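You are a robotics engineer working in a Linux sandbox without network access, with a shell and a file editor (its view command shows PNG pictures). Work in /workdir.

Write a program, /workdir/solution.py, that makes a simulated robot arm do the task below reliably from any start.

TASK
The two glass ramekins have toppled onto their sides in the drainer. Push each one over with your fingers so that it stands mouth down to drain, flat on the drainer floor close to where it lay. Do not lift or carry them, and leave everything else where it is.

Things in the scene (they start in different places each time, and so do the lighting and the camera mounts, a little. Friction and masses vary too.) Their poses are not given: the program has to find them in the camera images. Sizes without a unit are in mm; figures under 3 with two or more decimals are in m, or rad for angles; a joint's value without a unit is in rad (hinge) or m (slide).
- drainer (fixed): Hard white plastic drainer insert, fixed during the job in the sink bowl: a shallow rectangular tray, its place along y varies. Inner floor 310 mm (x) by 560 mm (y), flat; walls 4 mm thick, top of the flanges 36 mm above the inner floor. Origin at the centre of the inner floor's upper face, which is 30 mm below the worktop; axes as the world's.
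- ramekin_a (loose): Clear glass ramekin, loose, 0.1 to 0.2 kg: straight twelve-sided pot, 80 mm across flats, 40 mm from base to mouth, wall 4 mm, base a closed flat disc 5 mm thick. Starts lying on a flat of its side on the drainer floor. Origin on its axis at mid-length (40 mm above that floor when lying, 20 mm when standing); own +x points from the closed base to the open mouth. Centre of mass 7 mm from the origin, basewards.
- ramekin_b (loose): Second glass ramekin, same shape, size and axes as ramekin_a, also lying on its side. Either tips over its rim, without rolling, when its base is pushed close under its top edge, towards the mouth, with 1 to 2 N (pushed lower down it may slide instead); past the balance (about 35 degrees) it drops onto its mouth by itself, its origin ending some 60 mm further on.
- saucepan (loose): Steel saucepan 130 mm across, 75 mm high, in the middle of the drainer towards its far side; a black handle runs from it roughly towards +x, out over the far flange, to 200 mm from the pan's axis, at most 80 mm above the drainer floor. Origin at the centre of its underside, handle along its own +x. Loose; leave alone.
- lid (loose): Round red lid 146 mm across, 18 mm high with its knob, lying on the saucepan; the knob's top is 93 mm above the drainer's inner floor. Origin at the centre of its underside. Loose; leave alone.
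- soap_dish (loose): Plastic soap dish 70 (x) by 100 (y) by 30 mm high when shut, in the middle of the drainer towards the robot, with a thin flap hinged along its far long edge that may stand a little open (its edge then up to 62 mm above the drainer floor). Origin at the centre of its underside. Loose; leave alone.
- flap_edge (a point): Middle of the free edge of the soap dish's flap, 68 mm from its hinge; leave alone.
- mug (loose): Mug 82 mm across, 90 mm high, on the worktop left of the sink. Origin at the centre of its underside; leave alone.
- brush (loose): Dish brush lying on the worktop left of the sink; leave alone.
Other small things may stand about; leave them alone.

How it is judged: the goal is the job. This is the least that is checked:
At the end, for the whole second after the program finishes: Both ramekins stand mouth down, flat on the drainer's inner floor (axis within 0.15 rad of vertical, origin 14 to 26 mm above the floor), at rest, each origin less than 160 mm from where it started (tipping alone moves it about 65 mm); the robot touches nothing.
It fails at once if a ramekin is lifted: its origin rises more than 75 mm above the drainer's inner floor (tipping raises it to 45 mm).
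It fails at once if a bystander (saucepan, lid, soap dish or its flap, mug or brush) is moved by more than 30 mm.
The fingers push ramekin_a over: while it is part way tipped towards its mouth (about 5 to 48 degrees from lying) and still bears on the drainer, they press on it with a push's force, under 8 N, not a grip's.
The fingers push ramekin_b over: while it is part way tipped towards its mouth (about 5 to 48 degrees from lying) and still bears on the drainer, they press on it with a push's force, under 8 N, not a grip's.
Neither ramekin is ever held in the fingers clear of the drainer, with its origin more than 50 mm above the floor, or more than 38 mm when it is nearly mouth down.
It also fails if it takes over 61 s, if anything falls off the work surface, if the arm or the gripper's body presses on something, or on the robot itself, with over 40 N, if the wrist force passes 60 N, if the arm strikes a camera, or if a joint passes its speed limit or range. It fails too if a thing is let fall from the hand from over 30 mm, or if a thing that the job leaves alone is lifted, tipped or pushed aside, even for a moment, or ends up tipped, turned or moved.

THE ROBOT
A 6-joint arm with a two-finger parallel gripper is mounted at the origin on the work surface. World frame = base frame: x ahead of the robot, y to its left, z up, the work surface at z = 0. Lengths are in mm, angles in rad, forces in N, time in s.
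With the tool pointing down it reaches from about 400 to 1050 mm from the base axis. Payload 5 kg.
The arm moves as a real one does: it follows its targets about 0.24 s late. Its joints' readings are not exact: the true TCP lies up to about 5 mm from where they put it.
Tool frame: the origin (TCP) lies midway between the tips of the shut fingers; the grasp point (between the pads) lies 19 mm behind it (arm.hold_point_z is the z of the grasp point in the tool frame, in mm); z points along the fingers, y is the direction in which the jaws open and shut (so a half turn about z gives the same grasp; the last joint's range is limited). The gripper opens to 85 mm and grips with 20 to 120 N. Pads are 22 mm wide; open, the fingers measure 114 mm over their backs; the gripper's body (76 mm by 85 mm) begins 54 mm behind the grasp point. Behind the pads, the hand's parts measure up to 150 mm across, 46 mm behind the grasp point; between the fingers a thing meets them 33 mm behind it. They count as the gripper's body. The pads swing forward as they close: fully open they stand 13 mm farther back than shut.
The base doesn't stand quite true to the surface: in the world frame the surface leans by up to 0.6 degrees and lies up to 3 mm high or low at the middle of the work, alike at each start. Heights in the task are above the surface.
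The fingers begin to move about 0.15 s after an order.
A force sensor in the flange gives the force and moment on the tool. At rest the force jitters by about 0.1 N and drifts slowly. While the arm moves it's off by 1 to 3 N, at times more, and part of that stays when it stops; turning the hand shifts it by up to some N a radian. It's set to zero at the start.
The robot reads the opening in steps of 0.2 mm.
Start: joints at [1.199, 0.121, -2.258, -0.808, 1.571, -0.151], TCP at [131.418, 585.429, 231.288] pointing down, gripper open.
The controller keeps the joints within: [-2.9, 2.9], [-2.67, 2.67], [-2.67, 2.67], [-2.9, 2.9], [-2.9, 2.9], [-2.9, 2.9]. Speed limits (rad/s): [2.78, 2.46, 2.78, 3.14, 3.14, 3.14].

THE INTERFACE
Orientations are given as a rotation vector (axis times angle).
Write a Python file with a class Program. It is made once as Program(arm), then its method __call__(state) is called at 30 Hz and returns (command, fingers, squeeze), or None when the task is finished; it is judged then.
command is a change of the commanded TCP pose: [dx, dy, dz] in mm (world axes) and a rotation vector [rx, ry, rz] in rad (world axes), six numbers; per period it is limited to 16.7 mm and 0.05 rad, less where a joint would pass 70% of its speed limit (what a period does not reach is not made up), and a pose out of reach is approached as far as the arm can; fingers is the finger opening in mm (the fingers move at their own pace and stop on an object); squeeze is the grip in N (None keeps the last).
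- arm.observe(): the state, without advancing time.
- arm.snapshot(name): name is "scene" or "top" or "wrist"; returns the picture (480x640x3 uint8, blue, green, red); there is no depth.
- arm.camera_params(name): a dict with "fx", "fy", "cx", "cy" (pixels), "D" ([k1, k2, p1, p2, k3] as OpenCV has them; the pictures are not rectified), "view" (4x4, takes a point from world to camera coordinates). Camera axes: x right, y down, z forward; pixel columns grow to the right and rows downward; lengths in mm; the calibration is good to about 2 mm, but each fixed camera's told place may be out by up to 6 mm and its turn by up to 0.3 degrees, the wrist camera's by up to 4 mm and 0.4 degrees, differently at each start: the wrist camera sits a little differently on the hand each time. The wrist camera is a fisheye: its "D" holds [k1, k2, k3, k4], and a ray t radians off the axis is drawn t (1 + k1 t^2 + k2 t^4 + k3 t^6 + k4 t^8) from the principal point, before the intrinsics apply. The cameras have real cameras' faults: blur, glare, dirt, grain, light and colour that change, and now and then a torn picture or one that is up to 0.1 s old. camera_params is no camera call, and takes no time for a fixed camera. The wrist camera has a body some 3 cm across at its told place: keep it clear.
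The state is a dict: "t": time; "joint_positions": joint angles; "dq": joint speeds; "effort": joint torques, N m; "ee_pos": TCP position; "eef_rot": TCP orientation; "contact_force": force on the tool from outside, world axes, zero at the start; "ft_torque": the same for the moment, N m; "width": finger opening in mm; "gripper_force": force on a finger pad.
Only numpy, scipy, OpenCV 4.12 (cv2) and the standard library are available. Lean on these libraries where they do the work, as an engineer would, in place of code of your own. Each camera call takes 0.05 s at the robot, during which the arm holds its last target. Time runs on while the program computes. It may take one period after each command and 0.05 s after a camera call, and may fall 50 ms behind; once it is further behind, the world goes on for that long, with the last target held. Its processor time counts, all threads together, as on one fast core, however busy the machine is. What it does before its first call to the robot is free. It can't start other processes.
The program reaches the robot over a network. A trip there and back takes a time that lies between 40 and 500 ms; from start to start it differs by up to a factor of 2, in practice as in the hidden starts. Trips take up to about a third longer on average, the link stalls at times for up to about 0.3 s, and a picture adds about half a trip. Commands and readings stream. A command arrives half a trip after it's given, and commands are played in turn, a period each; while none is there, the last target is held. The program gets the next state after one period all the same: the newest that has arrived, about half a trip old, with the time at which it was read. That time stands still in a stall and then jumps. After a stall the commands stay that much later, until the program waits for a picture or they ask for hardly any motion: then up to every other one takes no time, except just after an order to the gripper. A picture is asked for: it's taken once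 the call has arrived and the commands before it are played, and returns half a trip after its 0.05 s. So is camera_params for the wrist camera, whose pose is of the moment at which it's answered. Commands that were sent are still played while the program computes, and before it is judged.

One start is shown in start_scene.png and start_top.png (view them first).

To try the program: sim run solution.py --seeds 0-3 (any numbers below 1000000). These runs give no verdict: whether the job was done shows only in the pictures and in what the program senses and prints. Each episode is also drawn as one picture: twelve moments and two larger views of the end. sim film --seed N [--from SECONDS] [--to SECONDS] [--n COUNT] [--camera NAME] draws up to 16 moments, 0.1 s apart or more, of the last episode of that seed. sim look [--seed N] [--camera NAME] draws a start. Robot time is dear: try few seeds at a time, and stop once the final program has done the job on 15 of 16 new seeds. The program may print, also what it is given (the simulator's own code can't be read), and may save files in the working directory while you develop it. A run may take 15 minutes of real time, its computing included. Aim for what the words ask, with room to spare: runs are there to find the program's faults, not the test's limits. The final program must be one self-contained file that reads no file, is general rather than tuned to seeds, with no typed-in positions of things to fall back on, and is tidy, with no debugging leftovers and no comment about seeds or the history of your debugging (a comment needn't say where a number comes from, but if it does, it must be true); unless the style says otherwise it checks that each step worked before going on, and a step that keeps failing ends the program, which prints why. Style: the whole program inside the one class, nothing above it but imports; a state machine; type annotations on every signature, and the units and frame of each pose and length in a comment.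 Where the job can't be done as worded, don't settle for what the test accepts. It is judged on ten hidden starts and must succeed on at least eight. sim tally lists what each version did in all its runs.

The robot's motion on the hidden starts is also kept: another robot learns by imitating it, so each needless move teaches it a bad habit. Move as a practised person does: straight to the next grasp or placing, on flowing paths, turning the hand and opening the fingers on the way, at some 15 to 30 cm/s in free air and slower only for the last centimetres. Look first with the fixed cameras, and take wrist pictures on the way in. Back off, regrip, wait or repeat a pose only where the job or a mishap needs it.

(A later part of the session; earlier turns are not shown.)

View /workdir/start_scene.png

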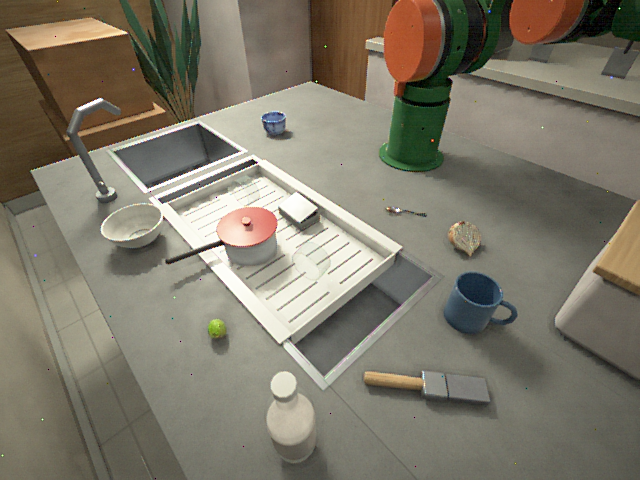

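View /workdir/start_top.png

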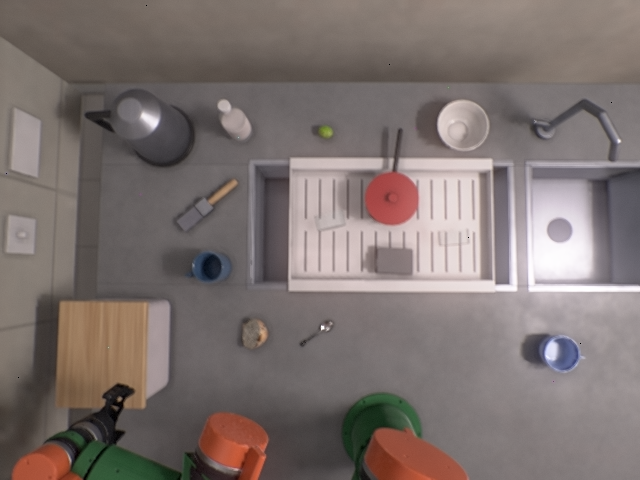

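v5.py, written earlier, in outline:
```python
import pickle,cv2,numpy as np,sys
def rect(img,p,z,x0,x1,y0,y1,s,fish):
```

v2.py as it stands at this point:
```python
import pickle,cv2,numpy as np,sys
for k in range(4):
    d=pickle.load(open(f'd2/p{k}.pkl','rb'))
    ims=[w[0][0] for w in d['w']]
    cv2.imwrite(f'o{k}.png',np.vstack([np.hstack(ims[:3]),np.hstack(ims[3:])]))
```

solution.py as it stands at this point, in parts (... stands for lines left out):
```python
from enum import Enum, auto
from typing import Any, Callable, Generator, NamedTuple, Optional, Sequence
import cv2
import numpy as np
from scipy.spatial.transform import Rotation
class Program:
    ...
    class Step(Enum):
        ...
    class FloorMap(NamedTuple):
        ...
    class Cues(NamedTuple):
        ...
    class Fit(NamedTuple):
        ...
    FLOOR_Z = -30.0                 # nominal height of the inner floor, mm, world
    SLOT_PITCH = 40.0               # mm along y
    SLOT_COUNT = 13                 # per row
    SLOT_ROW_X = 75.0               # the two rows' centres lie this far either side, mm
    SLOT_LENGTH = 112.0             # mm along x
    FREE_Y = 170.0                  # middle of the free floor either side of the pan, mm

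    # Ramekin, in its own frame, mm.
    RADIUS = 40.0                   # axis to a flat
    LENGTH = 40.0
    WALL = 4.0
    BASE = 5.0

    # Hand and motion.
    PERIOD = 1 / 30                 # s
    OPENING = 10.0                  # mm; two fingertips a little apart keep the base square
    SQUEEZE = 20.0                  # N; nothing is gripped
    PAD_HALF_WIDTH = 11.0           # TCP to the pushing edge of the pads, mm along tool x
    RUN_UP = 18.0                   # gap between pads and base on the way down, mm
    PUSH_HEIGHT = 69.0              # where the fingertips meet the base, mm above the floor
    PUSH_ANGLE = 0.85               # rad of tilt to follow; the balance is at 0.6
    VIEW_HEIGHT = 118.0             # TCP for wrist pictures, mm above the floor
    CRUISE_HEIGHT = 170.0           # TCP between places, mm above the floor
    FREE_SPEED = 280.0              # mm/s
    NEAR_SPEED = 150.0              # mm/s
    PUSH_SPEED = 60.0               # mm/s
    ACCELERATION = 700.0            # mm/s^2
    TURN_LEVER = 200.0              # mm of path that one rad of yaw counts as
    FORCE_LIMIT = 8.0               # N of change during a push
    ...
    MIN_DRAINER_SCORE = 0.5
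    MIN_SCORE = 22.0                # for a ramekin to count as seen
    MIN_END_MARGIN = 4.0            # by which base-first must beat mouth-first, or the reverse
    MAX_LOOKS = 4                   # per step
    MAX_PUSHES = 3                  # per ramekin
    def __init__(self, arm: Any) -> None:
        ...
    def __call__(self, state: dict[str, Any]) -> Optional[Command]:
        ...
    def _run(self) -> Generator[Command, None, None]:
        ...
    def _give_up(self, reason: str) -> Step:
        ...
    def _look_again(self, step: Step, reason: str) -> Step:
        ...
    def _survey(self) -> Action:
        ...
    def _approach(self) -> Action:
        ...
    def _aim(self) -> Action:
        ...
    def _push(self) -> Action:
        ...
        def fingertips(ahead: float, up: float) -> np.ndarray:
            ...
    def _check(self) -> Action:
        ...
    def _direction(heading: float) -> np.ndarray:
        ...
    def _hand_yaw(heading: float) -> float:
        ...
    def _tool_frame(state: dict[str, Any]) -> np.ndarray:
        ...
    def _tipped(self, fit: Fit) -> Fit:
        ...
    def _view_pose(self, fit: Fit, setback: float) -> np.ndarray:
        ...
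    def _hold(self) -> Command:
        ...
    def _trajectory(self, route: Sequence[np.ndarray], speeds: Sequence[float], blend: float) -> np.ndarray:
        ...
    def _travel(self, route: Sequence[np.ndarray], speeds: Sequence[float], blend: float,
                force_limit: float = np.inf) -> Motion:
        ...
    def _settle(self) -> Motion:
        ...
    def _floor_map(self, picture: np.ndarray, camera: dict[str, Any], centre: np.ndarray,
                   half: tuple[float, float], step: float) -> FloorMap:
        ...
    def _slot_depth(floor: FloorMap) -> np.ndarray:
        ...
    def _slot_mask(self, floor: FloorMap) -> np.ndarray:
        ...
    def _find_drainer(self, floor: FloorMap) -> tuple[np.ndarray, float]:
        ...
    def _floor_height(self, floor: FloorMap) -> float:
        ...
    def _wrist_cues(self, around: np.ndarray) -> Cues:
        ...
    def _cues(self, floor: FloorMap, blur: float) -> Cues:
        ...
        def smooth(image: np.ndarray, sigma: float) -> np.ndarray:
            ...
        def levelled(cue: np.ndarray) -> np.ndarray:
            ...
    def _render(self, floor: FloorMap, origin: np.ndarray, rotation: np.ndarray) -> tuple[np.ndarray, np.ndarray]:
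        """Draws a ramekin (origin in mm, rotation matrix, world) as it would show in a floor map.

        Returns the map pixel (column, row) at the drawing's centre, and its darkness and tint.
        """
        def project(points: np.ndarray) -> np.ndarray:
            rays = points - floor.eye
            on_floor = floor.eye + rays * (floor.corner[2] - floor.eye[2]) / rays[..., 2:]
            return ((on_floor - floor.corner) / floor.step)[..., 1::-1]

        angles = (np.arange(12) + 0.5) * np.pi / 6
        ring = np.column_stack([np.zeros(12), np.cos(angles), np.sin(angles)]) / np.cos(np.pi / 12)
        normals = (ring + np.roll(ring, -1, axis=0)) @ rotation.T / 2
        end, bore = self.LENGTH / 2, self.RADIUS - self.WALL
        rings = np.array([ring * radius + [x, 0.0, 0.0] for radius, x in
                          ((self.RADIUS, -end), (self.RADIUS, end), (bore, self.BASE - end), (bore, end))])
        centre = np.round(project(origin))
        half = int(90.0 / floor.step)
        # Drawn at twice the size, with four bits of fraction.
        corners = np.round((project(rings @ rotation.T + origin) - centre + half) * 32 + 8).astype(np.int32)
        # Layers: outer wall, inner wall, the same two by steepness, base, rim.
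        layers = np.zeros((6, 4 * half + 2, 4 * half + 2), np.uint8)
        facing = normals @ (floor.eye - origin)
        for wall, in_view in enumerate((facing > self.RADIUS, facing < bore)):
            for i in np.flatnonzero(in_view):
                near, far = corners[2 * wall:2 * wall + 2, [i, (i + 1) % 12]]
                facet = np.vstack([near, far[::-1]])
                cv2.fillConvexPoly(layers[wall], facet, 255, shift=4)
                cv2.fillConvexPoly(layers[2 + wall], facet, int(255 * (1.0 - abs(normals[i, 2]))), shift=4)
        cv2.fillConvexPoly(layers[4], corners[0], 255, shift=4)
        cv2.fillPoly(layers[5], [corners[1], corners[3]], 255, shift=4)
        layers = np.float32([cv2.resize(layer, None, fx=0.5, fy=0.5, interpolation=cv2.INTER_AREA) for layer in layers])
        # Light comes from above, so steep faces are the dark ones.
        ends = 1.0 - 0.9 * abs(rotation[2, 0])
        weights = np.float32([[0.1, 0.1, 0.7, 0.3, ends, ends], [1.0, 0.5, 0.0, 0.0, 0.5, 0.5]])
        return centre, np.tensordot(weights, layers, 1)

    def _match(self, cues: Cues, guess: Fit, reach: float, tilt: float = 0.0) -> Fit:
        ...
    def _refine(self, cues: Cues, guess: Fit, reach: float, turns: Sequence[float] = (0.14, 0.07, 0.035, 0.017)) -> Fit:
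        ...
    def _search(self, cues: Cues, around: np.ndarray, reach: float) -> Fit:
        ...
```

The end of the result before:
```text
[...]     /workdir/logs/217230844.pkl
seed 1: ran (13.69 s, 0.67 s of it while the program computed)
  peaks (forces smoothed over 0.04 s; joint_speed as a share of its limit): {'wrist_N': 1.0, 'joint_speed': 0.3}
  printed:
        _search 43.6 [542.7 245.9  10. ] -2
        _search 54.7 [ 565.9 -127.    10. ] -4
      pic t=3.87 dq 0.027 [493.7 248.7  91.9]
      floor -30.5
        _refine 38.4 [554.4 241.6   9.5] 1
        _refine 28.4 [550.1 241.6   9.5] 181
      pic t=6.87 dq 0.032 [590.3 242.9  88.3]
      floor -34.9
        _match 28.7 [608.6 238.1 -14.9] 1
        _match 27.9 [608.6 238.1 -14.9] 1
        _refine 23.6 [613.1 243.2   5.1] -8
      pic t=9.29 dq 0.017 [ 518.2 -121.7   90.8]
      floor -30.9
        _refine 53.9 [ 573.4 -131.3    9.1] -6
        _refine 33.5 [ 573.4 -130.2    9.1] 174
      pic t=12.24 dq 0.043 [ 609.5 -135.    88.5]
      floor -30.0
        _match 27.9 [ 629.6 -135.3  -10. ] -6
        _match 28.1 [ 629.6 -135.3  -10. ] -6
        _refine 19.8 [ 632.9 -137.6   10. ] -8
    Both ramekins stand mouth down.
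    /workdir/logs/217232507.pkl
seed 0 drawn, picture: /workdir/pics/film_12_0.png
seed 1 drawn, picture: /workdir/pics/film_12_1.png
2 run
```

```bash
cd /workdir; cat > v6.py <<'E'
import pickle,sys,cv2,numpy as np
from solution import Program
P=Program.__new__(Program);rows=[]
for f in sys.argv[1:]:
    L=pickle.load(open(f,'rb'))
    for i,a,fit,pu in L['cues'][:4]:
        _,pic,st=L['pics'][i]
        cam={**L['wrist'],'view':L['t2c']@np.linalg.inv(P._tool_frame(st))}
        m=P._floor_map(cv2.medianBlur(pic,3),cam,np.r_[a[:2],-32],(100,100),1.);c=P._cues(m,1.5)
        im=np.clip((m.log-np.median(m.log,(0,1)))*500+150,0,255)
        rows.append(np.vstack([x[::-1,::-1] for x in [im]+[np.dstack([q*60+128]*3) for q in (-c.dark,c.tint)]]).clip(0,255).astype(np.uint8))
cv2.imwrite('o0.png',cv2.resize(np.hstack(rows),None,fx=1.2,fy=1.2))
E
python3 v6.py logs/*.pkl; sim film --seed 1 --from 4.4 --to 7.4 --n 16 --camera scene
```

View /workdir/o0.png

View /workdir/pics/film_12_1.png

```text
picture: /workdir/pics/part_0_1.png
```

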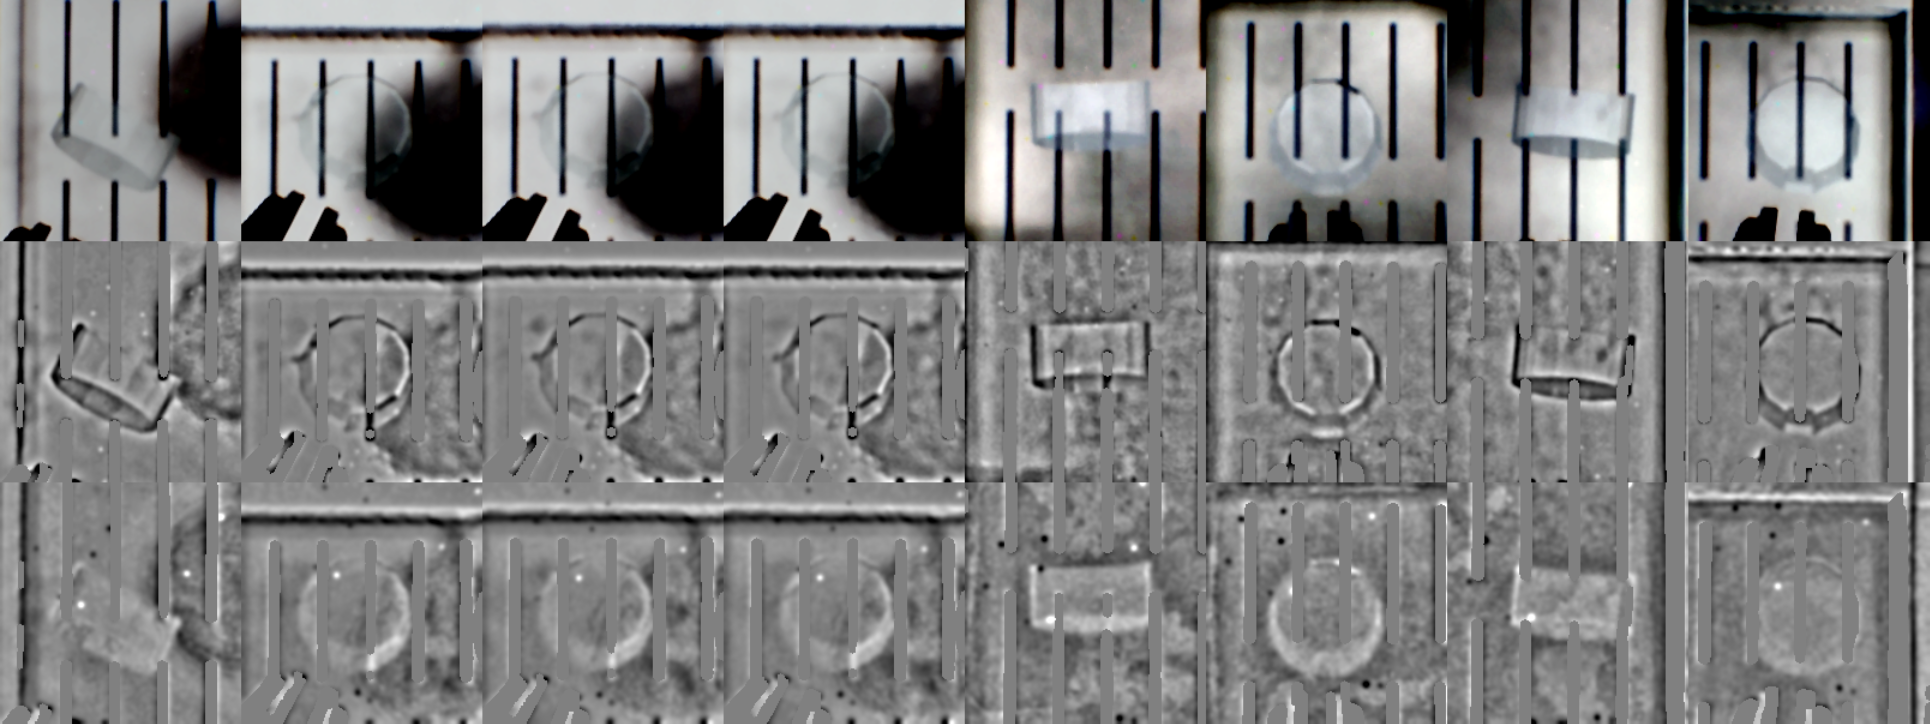

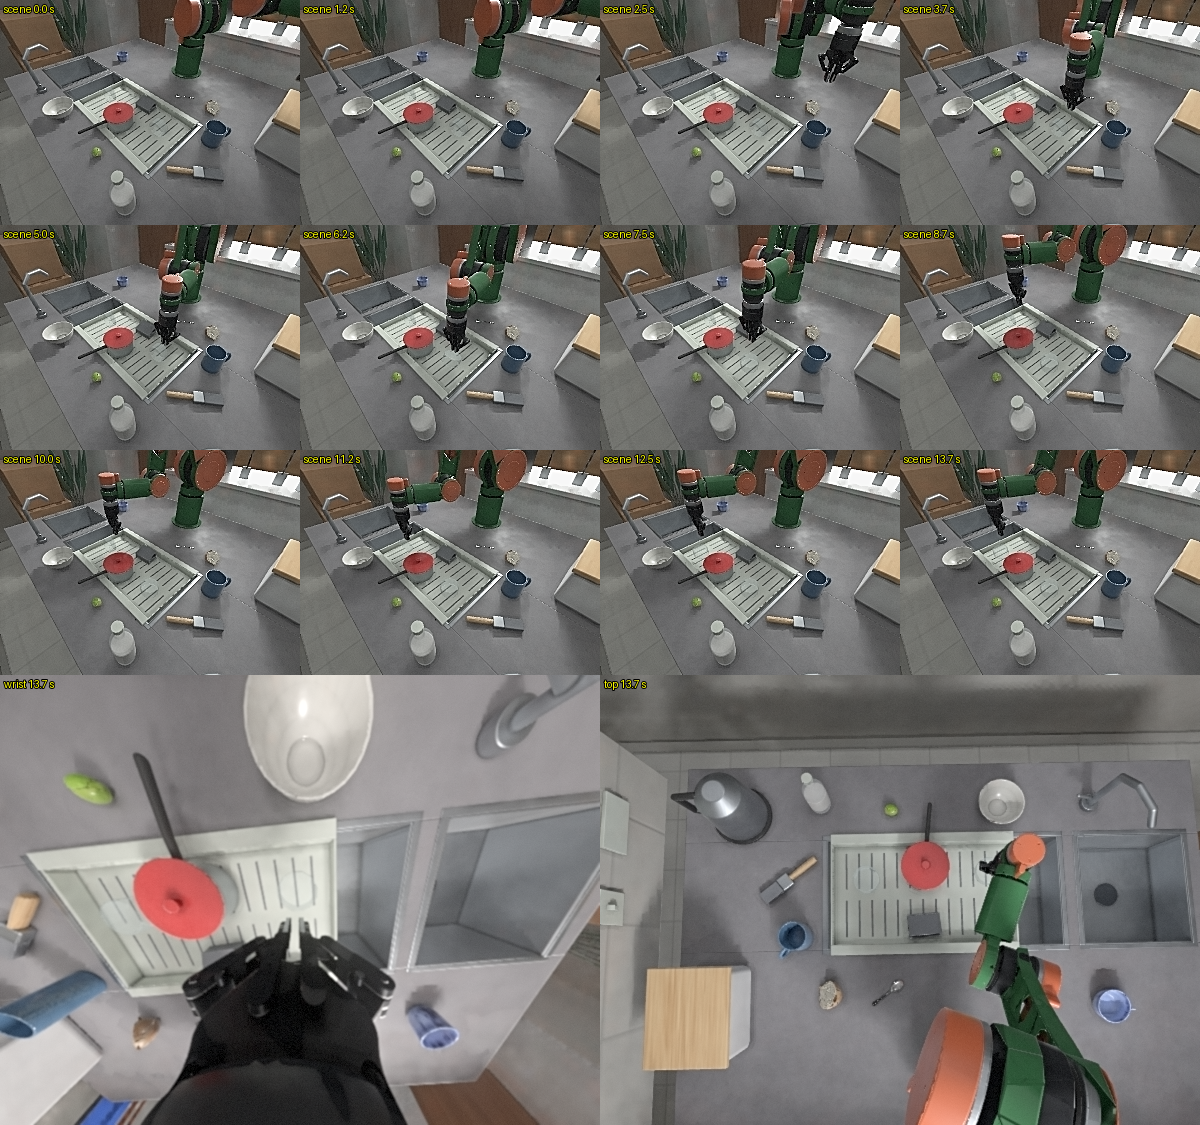

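```bash
cd /workdir; cat > v7.py <<'E'
import pickle,sys,numpy as np
np.set_printoptions(precision=2,suppress=True,linewidth=200)
L=pickle.load(open(sys.argv[1],'rb'));T=np.array(L['traj'])
print(T[(T[:,0]>3.3)&(T[:,0]<7.4)][::2])
E
python3 v7.py logs/217232507.pkl
```

View /workdir/pics/part_0_1.png

```text
[[  3.34 468.71 269.73 127.64  -5.78  -0.01  -0.7  493.75 247.58  88.    -0.03   9.94]
 [  3.41 475.03 263.04 115.92  -4.44  -0.13   0.07 493.75 247.58  88.    -0.03   9.94]
 [  3.48 480.16 257.39 106.01  -4.72   0.32  -0.3  493.75 247.58  88.    -0.03   9.94]
 [  3.52 483.22 253.97 100.07  -6.02   0.32  -0.54 493.75 247.58  88.    -0.03   9.94]
 [  3.6  486.63 250.25  93.77  -5.27  -0.    -1.19 493.75 247.58  88.    -0.03   9.94]
 [  3.67 489.17 248.43  90.75  -5.81   0.14  -0.62 494.04 247.41  87.61  -0.03   9.94]
 [  4.02 494.31 248.76  91.36  -5.97   0.53   0.03 495.51 246.55  85.65  -0.03   9.94]
 [  4.09 494.05 248.52  90.27  -5.75   0.78  -0.29 498.64 244.71  81.48  -0.01   9.94]
 [  4.16 493.86 248.29  89.42  -5.69   0.51   0.08 502.78 242.28  74.63   0.01   9.94]
 [  4.22 494.03 248.06  88.81  -5.73   0.45  -0.2  505.13 240.9   65.33   0.02   9.94]
 [  4.28 494.72 247.78  88.38  -5.74   0.66   0.14 505.41 240.74  55.94   0.02   9.94]
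 [  4.33 496.33 247.17  87.41  -6.22   0.54   0.7  505.41 240.74  49.42   0.02   9.94]
 [  4.42 500.53 245.5   83.36  -5.73  -0.36   1.26 505.61 240.74  45.26   0.02   9.94]
 [  4.49 503.58 244.08  77.43  -5.22   0.75   1.11 506.62 240.76  41.41   0.02   9.94]
 [  4.55 505.08 242.97  70.29  -4.36   0.52   1.07 509.17 240.81  38.4    0.02   9.94]
 [  4.62 505.23 241.88  61.11  -5.02   0.16   0.28 512.99 240.88  37.4    0.02   9.94]
 [  4.67 504.68 241.16  53.63  -5.17  -0.33  -0.47 516.96 240.95  37.8    0.02   9.94]
 [  4.76 504.5  240.6   45.6   -5.35  -0.11  -0.06 520.9  241.02  38.51   0.02   9.94]
 [  4.83 505.76 240.59  41.72  -5.56   0.53  -0.28 524.76 241.09  39.52   0.02   9.94]
 [  4.88 508.06 240.77  39.99  -5.72  -0.04  -0.17 528.52 241.16  40.9    0.02   9.94]
 [  4.96 512.27 241.2   39.74  -6.21  -0.28  -0.28 532.17 241.22  42.53   0.02   9.94]
 [  5.03 516.47 241.56  40.57  -5.67   0.14   0.07 535.88 241.29  44.01   0.02   9.94]
 [  5.09 520.32 241.72  41.31  -5.92   0.36   0.27 539.67 241.36  45.3    0.02   9.94]
 [  5.16 523.77 241.72  41.71  -6.34   0.09   0.7  543.51 241.43  46.4    0.02   9.94]
 [  5.22 527.06 241.68  42.16  -6.17   0.79   0.51 547.41 241.5   47.3    0.02   9.94]
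 [  5.28 530.01 241.65  42.83  -6.51   0.27   0.01 551.34 241.57  48.01   0.02   9.94]
 [  5.36 534.06 241.69  44.13  -6.24  -0.06   0.38 555.31 241.64  48.52   0.02   9.94]
 [  5.41 536.92 241.76  45.15  -6.23  -0.15  -0.45 559.3  241.71  48.82   0.02   9.94]
 [  5.49 541.79 241.88  46.74  -5.72   0.26  -0.32 563.3  241.78  48.93   0.02   9.94]
 [  5.56 545.69 241.96  47.73  -5.24   0.19   0.09 567.29 241.85  48.83   0.02   9.94]
 [  5.62 549.62 242.04  48.55  -6.29   0.44  -0.14 571.28 241.93  48.54   0.02   9.94]
 [  5.69 553.68 242.14  49.42  -5.99   0.1   -0.23 575.25 242.    48.04   0.02   9.94]
 [  5.75 557.24 242.23  49.99  -5.63   0.83  -0.07 579.19 242.07  47.34   0.02   9.94]
 [  5.82 561.21 242.3   50.21  -5.98   0.24  -0.33 583.1  242.14  46.53   0.02   9.94]
 [  5.89 565.5  242.33  49.87  -6.02   0.46  -0.23 586.71 242.2   47.81   0.02   9.94]
 [  5.95 568.81 242.35  49.38  -6.24   0.47  -0.26 588.39 242.23  51.39   0.02   9.94]
 [  6.03 573.06 242.37  48.59  -5.63   0.07  -0.14 588.92 242.24  55.35   0.02   9.94]
 [  6.07 575.44 242.39  48.12  -5.3    0.04   0.38 589.03 242.25  60.25   0.02   9.94]
 [  6.16 580.35 242.39  47.34  -5.34   0.38  -0.49 589.14 242.25  68.16   0.02   9.94]
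 [  6.22 583.17 242.35  47.71  -5.53   0.73  -0.11 589.26 242.25  77.4    0.02   9.94]
 [  6.28 584.83 242.28  48.97  -5.64   0.36  -0.83 589.34 242.25  83.75   0.02   9.94]
 [  6.36 586.07 242.22  52.42  -5.5    0.49  -0.92 589.38 242.25  86.82   0.02   9.94]
 [  6.42 587.02 242.3   57.74  -5.01   0.79  -0.74 589.39 242.25  87.46   0.02   9.94]
 [  6.48 588.37 242.59  64.46  -5.18  -0.02  -1.15 589.39 242.25  87.46   0.02   9.94]
 [  6.56 590.28 243.02  74.58  -5.31   0.72  -0.02 589.39 242.25  87.46   0.02   9.94]
 [  6.62 591.44 243.31  81.86  -5.47   0.49   0.02 589.39 242.25  87.46   0.02   9.94]
 [  6.98 589.08 242.52  86.31  -5.14   0.27  -0.11 589.09 240.75  88.32   0.02   9.94]
 [  7.06 588.9  242.46  86.07  -5.02   0.31   0.09 588.34 236.92  90.52   0.02   9.94]
 [  7.12 588.84 242.44  86.03  -4.97   0.27   0.4  587.03 230.29  94.33   0.02   9.94]
 [  7.18 588.86 242.35  86.22  -5.34   0.25  -0.1  585.19 220.99  99.68   0.01   9.94]
 [  7.26 588.81 241.64  86.88  -5.26   0.41  -0.15 582.82 209.04 106.54   0.01   9.94]
 [  7.32 588.55 240.14  87.85  -5.42   0.47   0.08 579.93 194.39 114.85   0.01   9.94]
 [  7.39 587.69 236.15  90.03  -5.49   0.54  -0.54 576.64 177.78 122.63   0.     9.94]]
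```

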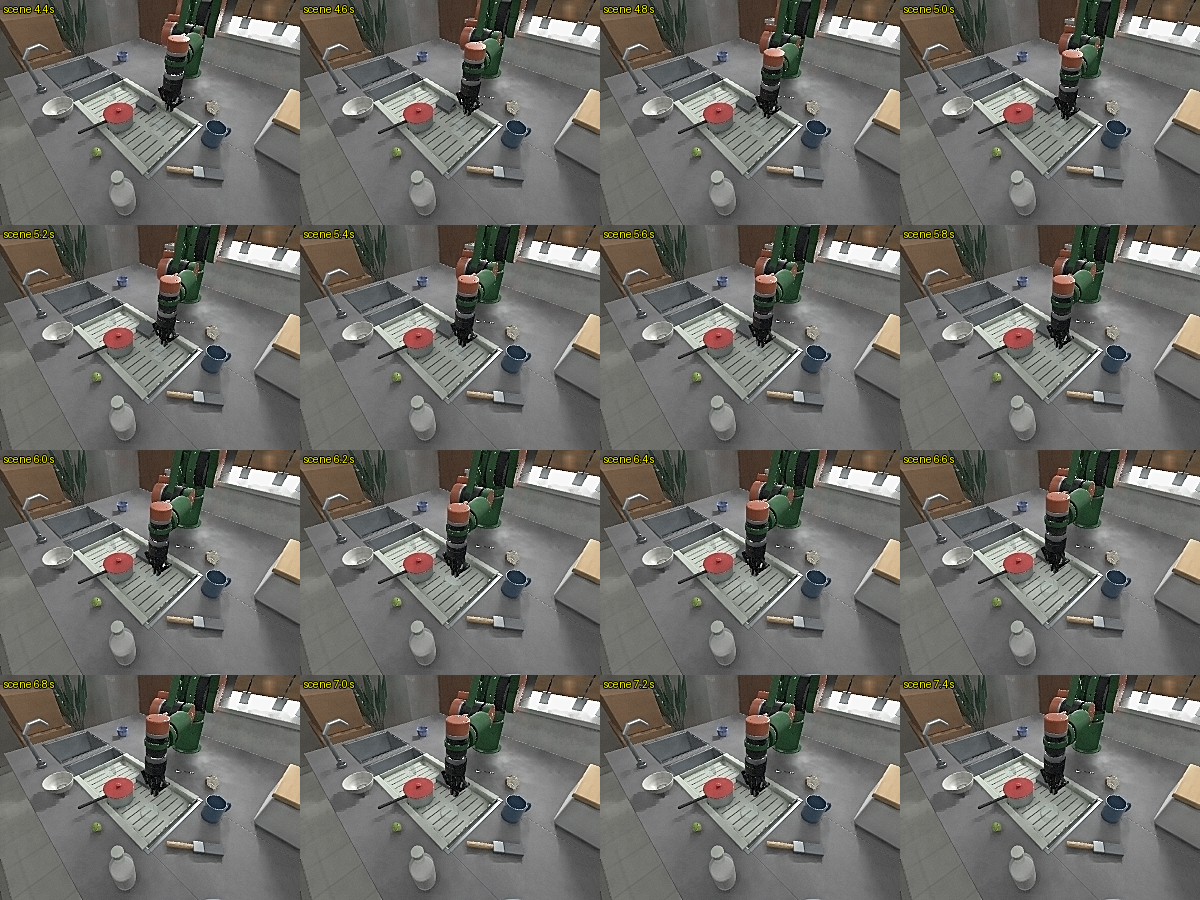

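```bash
cd /workdir; cat > v8.py <<'E'
import pickle,sys,cv2,numpy as np,glob
from solution import Program
from v5 import slots
np.set_printoptions(precision=1,suppress=True,linewidth=200)
P=Program.__new__(Program)
def rep(pic,cam,a,st):
    pic=cv2.medianBlur(pic,3)
    s=slots(pic,cam,a[1]-150,a[1]+150,1)
    print(st['ee_pos'],'%.1f'%P._floor_height(P._floor_map(pic,cam,np.r_[a[:2],-30],(110,110),1.)),[ (np.diff(np.sort(r[:,1]))) for r in (s[s[:,0]<580],s[s[:,0]>580])])
for f in sorted(glob.glob('logs/*')):
    L=pickle.load(open(f,'rb'))
    for i,a,fit,pu in L['cues'][:4]:
        _,pic,st=L['pics'][i]
        rep(pic,{**L['wrist'],'view':L['t2c']@np.linalg.inv(P._tool_frame(st))},a,st)
for k in (1,3):
    d=pickle.load(open(f'd2/p{k}.pkl','rb'));print(k)
    for w in d['w']: rep(w[0][0],w[1],np.r_[570,w[2]['ee_pos'][1]],w[2])
E
python3 v8.py
```

```text
[554.7 187.8  91.7] -31.0 [array([40.1, 39.9, 39.8]), array([39.6, 39.5, 40.1, 40. ])]
[625.6 148.9  88.9] -32.5 [array([], dtype=float64), array([39.5, 79.3])]
[623.9 148.5  86.9] -31.7 [array([], dtype=float64), array([39.8, 79.5])]
[624.1 148.5  87.5] -32.1 [array([], dtype=float64), array([39.6, 79.5])]
[493.7 248.7  91.9] -30.5 [array([ 39.7, 120. ,  41.9]), array([39.9, 39.5, 39.8, 40. ])]
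[590.3 242.9  88.3] -34.9 [array([], dtype=float64), array([39.3, 39.3, 39.1, 39.4])]
[ 518.2 -121.7   90.8] -30.9 [array([ 98.6, 119.8,  40.1]), array([39.8, 39.9, 39.9, 40. ])]
[ 609.5 -135.    88.5] -30.0 [array([], dtype=float64), array([39.8, 39.4, 39.7, 39.8])]
1
[440.2 158.2 150.8] -34.3 [array([39.6, 39.6, 39.9, 39.8]), array([39.5, 39.2, 39.5, 39.6])]
[500.1 158.  111.5] -34.2 [array([39.4, 39.5, 79.3]), array([38.9, 39.4, 39.4, 39.7])]
[560.1 157.9  91.2] -32.9 [array([39.9]), array([39.2, 39.4, 40.1, 39.4])]
[ 440.2 -211.9  150.5] -30.4 [array([40. , 40. , 40. , 40.2]), array([39.9, 39.4, 39.8, 40.1])]
[ 500.1 -212.4  111.4] -33.6 [array([39.6, 39.3, 39.8, 39.9]), array([36.6, 39.4, 39. , 39.6, 39.6])]
[ 560.1 -212.3   91.2] -31.6 [array([119.5,  40.1]), array([39.8, 39.6, 39.5, 40. ])]
3
[440.2 252.5 150.8] -34.9 [array([ 39.7, 118.5]), array([39.5, 39.2, 39.3, 39.2])]
[499.9 252.4 110.6] -34.5 [array([ 39.4, 118.1]), array([39.3, 39. , 39.3, 38.9])]
[559.9 252.4  90.7] -33.9 [array([39.6]), array([39.7, 39.2, 39.3, 39.4])]
[ 441.4 -117.7  150.8] -31.1 [array([39.7, 40.1, 39.8, 40.2]), array([39.8, 39.9, 39.6, 40.1])]
[ 501.2 -117.8  110.8] -34.2 [array([39.6, 39.4, 39.4, 39.7]), array([38.8, 39.4, 38.9, 39.6])]
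[ 561.2 -117.8   90.9] -32.5 [array([], dtype=float64), array([39.2, 39.5, 39.3, 39.8])]
```

```bash
cd /workdir; cat > reg.py <<'E'
import pickle,sys,cv2,numpy as np,glob
from scipy.spatial.transform import Rotation
src=open('solution.py').read().replace("return centre, np.tensordot(weights, layers, 1)","self.layers=layers;return centre, np.tensordot(weights, layers, 1)")
ns={};exec(src,ns);Program=ns['Program']
np.set_printoptions(precision=2,suppress=True,linewidth=200)
P=Program.__new__(Program);ims=[]
def regress(c,o,h,tilt):
    ctr,_=P._render(c.floor,o,Rotation.from_euler('ZY',[h,tilt]).as_matrix());Ls=P.layers/255
    if tilt: Ls=Ls[[0,1,4,5]]
    sz=Ls.shape[1:];w=cv2.getRectSubPix(c.valid,sz,tuple(ctr))>.5;out=[]
    for cue,f,co in ((c.dark,1.5,5),(c.tint,2.1,20)):
        A=np.array([(cv2.GaussianBlur(l,(0,0),f/c.floor.step)-cv2.GaussianBlur(l,(0,0),co/c.floor.step))[w] for l in Ls]).T
        y=cv2.getRectSubPix(cue,sz,tuple(ctr))[w];b=np.linalg.lstsq(A,y,rcond=None)[0];out.append((np.linalg.norm(A@b)*c.floor.step,b))
    return out
for f in sorted(glob.glob('logs/*')):
    L=pickle.load(open(f,'rb'));seen=set()
    for i,a,fit,pu in L['cues']:
        if (pu,a[1]) in seen: continue
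        seen.add((pu,a[1]))
        _,pic,st=L['pics'][i];pic=cv2.medianBlur(pic,3)
        cam={**L['wrist'],'view':L['t2c']@np.linalg.inv(P._tool_frame(st))}
        z=P._floor_height(P._floor_map(pic,cam,np.r_[a[:2],-30],(110,110),1.))
        c=P._cues(P._floor_map(pic,cam,np.r_[a[:2],z],(120,110),1.25),1.5)
        if pu:
            best=None;o=np.r_[a[:2],z+20]
            for s in (3,1):
                rs=[(regress(c,o+[dx*s,dy*s,0],fit['heading'],np.pi/2),o+[dx*s,dy*s,0]) for dx in range(-3,4) for dy in range(-2,3)]
                r,o=max(rs,key=lambda r:r[0][0][0]+.6*r[0][1][0])
            print('S',(o-a)[:2],'%.1f %.1f'%(r[0][0],r[1][0]),r[0][1],r[1][1])
        else:
            g=P._refine(c,P.Fit(**fit),25);r=regress(c,g.origin,g.heading,0)
            print('L','%.1f %.1f %.1f'%(g.score,r[0][0],r[1][0]),r[0][1],r[1][1])
E
python3 reg.py
```

```text
L 35.4 32.6 20.3 [ 0.16 -0.08  3.49 -0.75  2.21  1.42] [ 0.63  0.16  0.11 -0.24 -0.05  0.24]
S [-2. -1.] 11.8 21.1 [ 2.6  -0.02  0.12 -0.41] [-0.03  0.38  0.5   0.05]
L 38.4 41.3 47.5 [-1.8  -1.54  7.36 -0.56  2.09  1.41] [ 1.29 -0.12  0.73 -0.63  0.47 -3.52]
S [-6.  1.] 35.5 34.1 [ 6.5   0.88  0.35 -2.3 ] [ 1.49  0.3   0.99 -0.25]
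L 53.9 49.8 40.0 [ 0.14 -0.18  6.97 -1.04  3.82  1.13] [ 2.07 -0.73 -0.01 -0.62 -0.74 -0.02]
S [-3.  2.] 31.2 25.6 [ 6.61  2.12  1.44 -1.82] [ 0.86  0.18  0.88 -0.35]
```

```bash
cd /workdir; python3 - <<'E'
s=open('solution.py').read()
s=s.replace("""        # Light comes from above, so steep faces are the dark ones.
        ends = 1.0 - 0.9 * abs(rotation[2, 0])
        weights = np.float32([[0.1, 0.1, 0.7, 0.3, ends, ends], [1.0, 0.5, 0.0, 0.0, 0.5, 0.5]])
""","""        weights = np.float32(self.LOOK_STANDING if abs(rotation[2, 0]) > 0.5 else self.LOOK_LYING)
""")
s=s.replace("""    # Hand and motion.""","""    # Darkness (first row) and tint (second row) of the layers that _render draws.
    LOOK_LYING = ((0.0, 0.0, 1.4, 0.0, 1.0, 0.6), (1.0, 0.2, 0.0, 0.0, 0.3, 0.3))
    LOOK_STANDING = ((1.0, 0.3, 0.0, 0.0, 0.15, -0.3), (0.7, 0.3, 0.0, 0.0, 0.8, -0.2))

    # Hand and motion.""")
s=s.replace("PUSH_HEIGHT = 69.0","PUSH_HEIGHT = 66.0").replace("PUSH_ANGLE = 0.85","PUSH_ANGLE = 0.87")
open('solution.py','w').write(s)
E
cat solution.py devtail.py > dev.py; sim run dev.py --seeds 2-7; python3 reg.py
```

```text
seed 2: ran (14.02 s, 0.67 s of it while the program computed)
  peaks (forces smoothed over 0.04 s; joint_speed as a share of its limit): {'wrist_N': 1.28, 'joint_speed': 0.29}
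  printed:
        _search 58.8 [583.7 159.4  10. ] -20
        _search 51.6 [ 556.6 -199.9   10. ] -24
      pic t=4.32 dq 0.020 [537.6 177.4  91.9]
      floor -32.4
        _refine 69.3 [575.2 160.5   7.6] -20
        _refine 52.7 [575.2 160.5   7.6] 160
      pic t=7.38 dq 0.046 [609.6 149.2  87.1]
      floor -34.3
        _match 41.9 [628.1 141.1 -14.3] -20
        _match 41.8 [628.1 141.1 -14.3] -20
        _refine 23.0 [629.9 136.4   5.7] -9
      pic t=9.62 dq 0.030 [ 512.8 -177.6   90.6]
      floor -32.6
        _refine 73.1 [ 549.1 -196.7    7.4] -25
        _refine 52.2 [ 549.1 -196.7    7.4] 155
      pic t=12.58 dq 0.056 [ 582.6 -212.    87.4]
      floor -38.2
        _match 39.6 [ 601.2 -219.8  -18.2] -25
        _match 39.9 [ 601.2 -221.   -18.2] -25
        _refine 25.6 [ 602.9 -223.3    1.8] -10
    Both ramekins stand mouth down.
    /workdir/logs/217311890.pkl
seed 3: ran (13.68 s, 0.68 s of it while the program computed)
  peaks (forces smoothed over 0.04 s; joint_speed as a share of its limit): {'wrist_N': 1.08, 'joint_speed': 0.35}
  printed:
        _search 68.5 [539.  135.8  10. ] 0
        _search 62.2 [ 589.4 -237.1   10. ] -18
      pic t=3.98 dq 0.031 [489.9 136.9  91.7]
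      floor -28.8
        _refine 69.1 [539.  139.   11.2] 1
        _refine 51.5 [539.  139.   11.2] 181
      pic t=6.87 dq 0.059 [575.9 140.2  91. ]
      floor -31.7
        _match 48.9 [595.6 141.2 -11.7] 1
        _match 49.2 [595.6 141.2 -11.7] 1
        _refine 26.1 [598.8 139.5   8.3] -2
      pic t=9.31 dq 0.010 [ 543.7 -220.    91. ]
      floor -30.5
        _refine 78.1 [ 589.4 -230.7    9.5] -19
        _refine 55.5 [ 589.4 -229.7    9.5] 161
      pic t=12.26 dq 0.058 [ 624.3 -242.7   89.9]
      floor -32.8
        _match 30.8 [ 644.9 -247.9  -12.8] -19
        _match 31.2 [ 644.9 -247.9  -12.8] -19
        _refine 20.0 [ 645.3 -252.2    7.2] -10
    Both ramekins stand mouth down.
    /workdir/logs/217311034.pkl
seed 4: ran (14.03 s, 0.66 s of it while the program computed)
  peaks (forces smoothed over 0.04 s; joint_speed as a share of its limit): {'wrist_N': 1.03, 'joint_speed': 0.3}
  printed:
        _search 70.7 [577.6 176.   10. ] -2
        _search 58.2 [ 595.  -167.9   10. ] -16
      pic t=4.31 dq 0.031 [529.1 178.7  90.7]
      floor -37.5
        _refine 77.3 [577.6 174.9   2.5] -1
        _refine 58.2 [578.7 174.9   2.5] 179
      pic t=7.28 dq 0.050 [614.3 175.   82.3]
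      floor -36.6
        _match 46.1 [638.8 175.  -16.6] -1
        _match 45.1 [638.8 175.  -16.6] -1
        _refine 27.9 [640.5 171.2   3.4] -5
      pic t=9.61 dq 0.012 [ 549.2 -152.6   91. ]
      floor -35.7
        _refine 83.9 [ 600.4 -173.2    4.3] -17
        _refine 63.8 [ 600.4 -173.2    4.3] 163
      pic t=12.60 dq 0.041 [ 635.1 -183.5   83.7]
      floor -41.2
        _match 35.6 [ 655.4 -188.5  -21.2] -17
        _match 38.2 [ 655.4 -188.5  -21.2] -17
        _refine 25.1 [ 660.9 -192.6   -1.2] -2
    Both ramekins stand mouth down.
    /workdir/logs/217312528.pkl
seed 5: ran (13.89 s, 0.65 s of it while the program computed)
  peaks (forces smoothed over 0.04 s; joint_speed as a share of its limit): {'wrist_N': 0.98, 'joint_speed': 0.3}
  printed:
        _search 48.4 [533.2 215.9  10. ] -26
        _search 45.2 [ 531.2 -112.5   10. ] -14
      pic t=4.17 dq 0.032 [489.  238.6  91.7]
      floor -33.1
        _refine 49.2 [536.4 213.8   6.9] -26
        _refine 35.4 [537.4 213.8   6.9] 154
      pic t=7.11 dq 0.053 [569.6 199.3  86.7]
      floor -34.8
        _match 29.1 [586.8 188.7 -14.8] -26
        _match 31.2 [586.8 188.7 -14.8] -26
        _refine 16.5 [594.1 187.9   5.2] -41
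      pic t=9.46 dq 0.026 [484.8 -99.6  90.5]
      floor -34.7
        _refine 51.5 [ 536.6 -112.5    5.3] -15
        _refine 33.8 [ 536.6 -112.5    5.3] 165
      pic t=12.46 dq 0.042 [ 571.3 -121.5   83.9]
      floor -36.9
        _match 33.2 [ 592.2 -124.6  -16.9] -15
        _match 34.3 [ 592.2 -124.6  -16.9] -15
        _refine 13.3 [ 595.2 -128.7    3.1] -22
    Both ramekins stand mouth down.
    /workdir/logs/217312008.pkl
seed 6: ran (14.37 s, 0.68 s of it while the program computed)
  peaks (forces smoothed over 0.04 s; joint_speed as a share of its limit): {'wrist_N': 1.2, 'joint_speed': 0.28}
  printed:
        _search 48.6 [606.7 159.6  10. ] -10
        _search 29.7 [ 583.5 -217.1   10. ] 20
      pic t=4.38 dq 0.020 [558.2 169.3  91.8]
      floor -29.7
        _refine 43.6 [607.8 160.7  10.3] -11
        _refine 35.5 [608.8 160.7  10.3] 169
      pic t=7.32 dq 0.043 [643.5 154.6  89.8]
      floor -30.0
        _match 24.7 [664.3 152.7 -10. ] -11
        _match 23.8 [664.3 152.7 -10. ] -11
        _refine 18.5 [666.9 147.5  10. ] -1
      pic t=9.89 dq 0.020 [ 538.4 -232.4   90.6]
      floor -30.0
        _refine 64.5 [ 584.5 -215.    10. ] 19
        _refine 51.0 [ 584.5 -215.    10. ] 199
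      pic t=12.93 dq 0.045 [ 618.8 -203.9   89.3]
      floor -35.0
        _match 39.8 [ 637.8 -194.3  -15. ] 19
        _match 41.3 [ 637.8 -194.3  -15. ] 19
        _refine 22.4 [ 641.6 -192.5    5. ] 7
    Both ramekins stand mouth down.
    /workdir/logs/217326131.pkl
seed 7: ran (14.35 s, 0.67 s of it while the program computed)
  peaks (forces smoothed over 0.04 s; joint_speed as a share of its limit): {'wrist_N': 1.21, 'joint_speed': 0.29}
  printed:
        _search 65.0 [554.6 249.2  10. ] -12
        _search 54.4 [ 595.2 -123.7   10. ] 18
      pic t=4.16 dq 0.019 [507.  260.8  92. ]
      floor -32.1
        _refine 68.5 [553.5 252.4   7.9] -12
        _refine 50.8 [553.5 252.4   7.9] 168
      pic t=7.13 dq 0.042 [588.9 245.9  87. ]
      floor -34.2
        _match 36.6 [609.9 239.9 -14.2] -12
        _match 37.0 [609.9 239.9 -14.2] -12
        _refine 26.9 [611.5 234.5   5.8] 3
      pic t=9.70 dq 0.022 [ 549.4 -137.2   90.7]
      floor -31.6
        _refine 82.8 [ 593.1 -120.5    8.4] 18
        _refine 60.7 [ 593.1 -120.5    8.4] 198
      pic t=12.91 dq 0.036 [ 627.3 -109.6   87.2]
      floor -34.4
        _match 32.2 [ 647.8 -101.9  -14.4] 18
        _match 33.0 [ 647.8 -101.9  -14.4] 18
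        _refine 18.2 [ 653.5 -102.7    5.6] 32
    Both ramekins stand mouth down.
    /workdir/logs/217326384.pkl
seed 2 drawn, picture: /workdir/pics/film_18_2.png
seed 3 drawn, picture: /workdir/pics/film_18_3.png
seed 4 drawn, picture: /workdir/pics/film_18_4.png
seed 5 drawn, picture: /workdir/pics/film_18_5.png
seed 6 drawn, picture: /workdir/pics/film_18_6.png
seed 7 drawn, picture: /workdir/pics/film_18_7.png
6 run
L 38.8 34.4 21.0 [ 0.26 -0.15  3.66 -1.12  2.23  1.22] [ 0.72  0.07  0.28 -0.4  -0.18  0.97]
S [-2. -1.] 11.8 21.1 [ 2.6  -0.02  0.12 -0.41] [-0.03  0.38  0.5   0.05]
L 47.0 41.6 47.6 [-1.8  -1.55  7.4  -0.59  2.04  1.45] [ 1.33 -0.16  0.68 -0.59  0.42 -3.69]
S [-6.  1.] 35.5 34.1 [ 6.5   0.88  0.35 -2.3 ] [ 1.49  0.3   0.99 -0.25]
L 59.1 50.2 40.3 [ 0.08 -0.11  7.19 -1.21  3.89  0.86] [ 2.14 -0.81 -0.11 -0.58 -0.82  0.05]
S [-3.  2.] 31.2 25.6 [ 6.61  2.12  1.44 -1.82] [ 0.86  0.18  0.88 -0.35]
L 69.1 50.3 54.8 [ 0.94 -0.41  4.18  0.67  3.49  3.83] [ 2.05 -0.18  0.45 -0.66 -0.24  3.19]
S [-3.  1.] 27.8 50.3 [ 5.15  1.53  1.34 -1.74] [ 1.31  0.5   1.42 -0.09]
L 78.1 58.4 58.1 [ 1.1   0.41  4.96 -1.1   3.78  4.32] [ 2.09 -0.17  0.79 -1.1  -0.26  4.06]
S [-1.  1.] 23.0 32.7 [ 4.63  0.3   1.6  -0.81] [ 2.12  0.48  0.95 -0.3 ]
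L 69.3 54.8 50.3 [ 0.57  0.54  6.75 -1.73  3.29  4.5 ] [ 1.51 -0.08  1.25 -0.78  0.01  2.96]
S [-3.  1.] 31.9 42.2 [ 6.    0.5   2.07 -1.81] [ 2.34  0.42  1.18 -0.08]
L 73.1 59.4 52.2 [ 0.12  0.72  7.26 -2.07  4.85  4.7 ] [ 1.53  0.16  0.89 -1.02  0.27  3.48]
S [-2.  2.] 32.3 34.9 [ 6.01  0.97  2.32 -1.42] [ 2.07  0.39  1.04 -0.49]
L 49.2 55.9 18.6 [ 0.76 -0.95  6.44 -0.6   3.13  2.32] [ 1.59 -1.14 -1.3  -0.29 -1.2   1.68]
S [-1.  0.] 41.9 15.8 [ 4.06  0.62  3.9  -1.06] [ 3.2   0.07  0.27 -0.57]
L 51.5 55.7 21.2 [ 0.96  0.27  5.79 -0.83  3.78  1.6 ] [ 1.74 -0.97 -1.53 -0.73 -1.14  2.38]
S [-2.  3.] 41.1 13.0 [ 7.15  1.7   3.11 -1.54] [ 1.55  0.12  0.38 -0.55]
L 77.3 54.6 63.9 [ 0.57 -0.59  5.88 -1.21  3.23  3.73] [ 2.17 -0.28  0.91 -0.74 -0.18  1.72]
S [1. 1.] 22.8 53.9 [ 4.74  1.43  0.86 -1.79] [ 0.78  0.51  1.63 -0.13]
L 83.9 63.9 62.7 [ 1.46  0.33  5.95 -1.44  3.51  0.3 ] [ 2.4  -0.61  0.51 -0.64 -0.37  1.3 ]
S [-1.  2.] 30.8 45.0 [ 4.37  0.34  2.48 -0.2 ] [ 3.98  0.76  1.19 -0.55]
L 43.6 25.0 48.7 [ 0.41 -0.61  2.09 -1.06  1.18  1.83] [ 1.29  0.16  0.45 -0.19  0.29  1.84]
S [-2.  3.] 14.7 33.1 [ 1.61  0.62  1.15 -1.12] [ 1.02  0.56  0.94 -0.3 ]
L 64.5 48.6 51.5 [ 1.33 -0.58  5.48  0.46  2.06  4.52] [ 1.77 -0.34  0.76 -0.4  -0.1   2.46]
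S [-3.  2.] 36.2 40.7 [ 6.79  0.28  2.44 -1.29] [ 4.68  0.58  1.12 -0.89]
L 68.5 53.1 57.1 [ 0.77  0.1   7.09 -2.08  3.48  4.5 ] [ 2.02 -0.2   1.09 -1.22 -0.15  4.35]
S [-2. -1.] 20.8 40.9 [ 3.78  0.75  1.3  -1.22] [ 1.26  0.52  1.09 -0.15]
L 82.8 63.5 59.5 [ 1.05  0.14  6.29 -1.16  3.57  4.24] [ 1.87 -0.29  1.08 -0.72  0.02  3.3 ]
S [-2.  1.] 29.3 41.2 [4.41 0.78 2.29 0.05] [ 4.06  0.84  1.03 -0.5 ]
```

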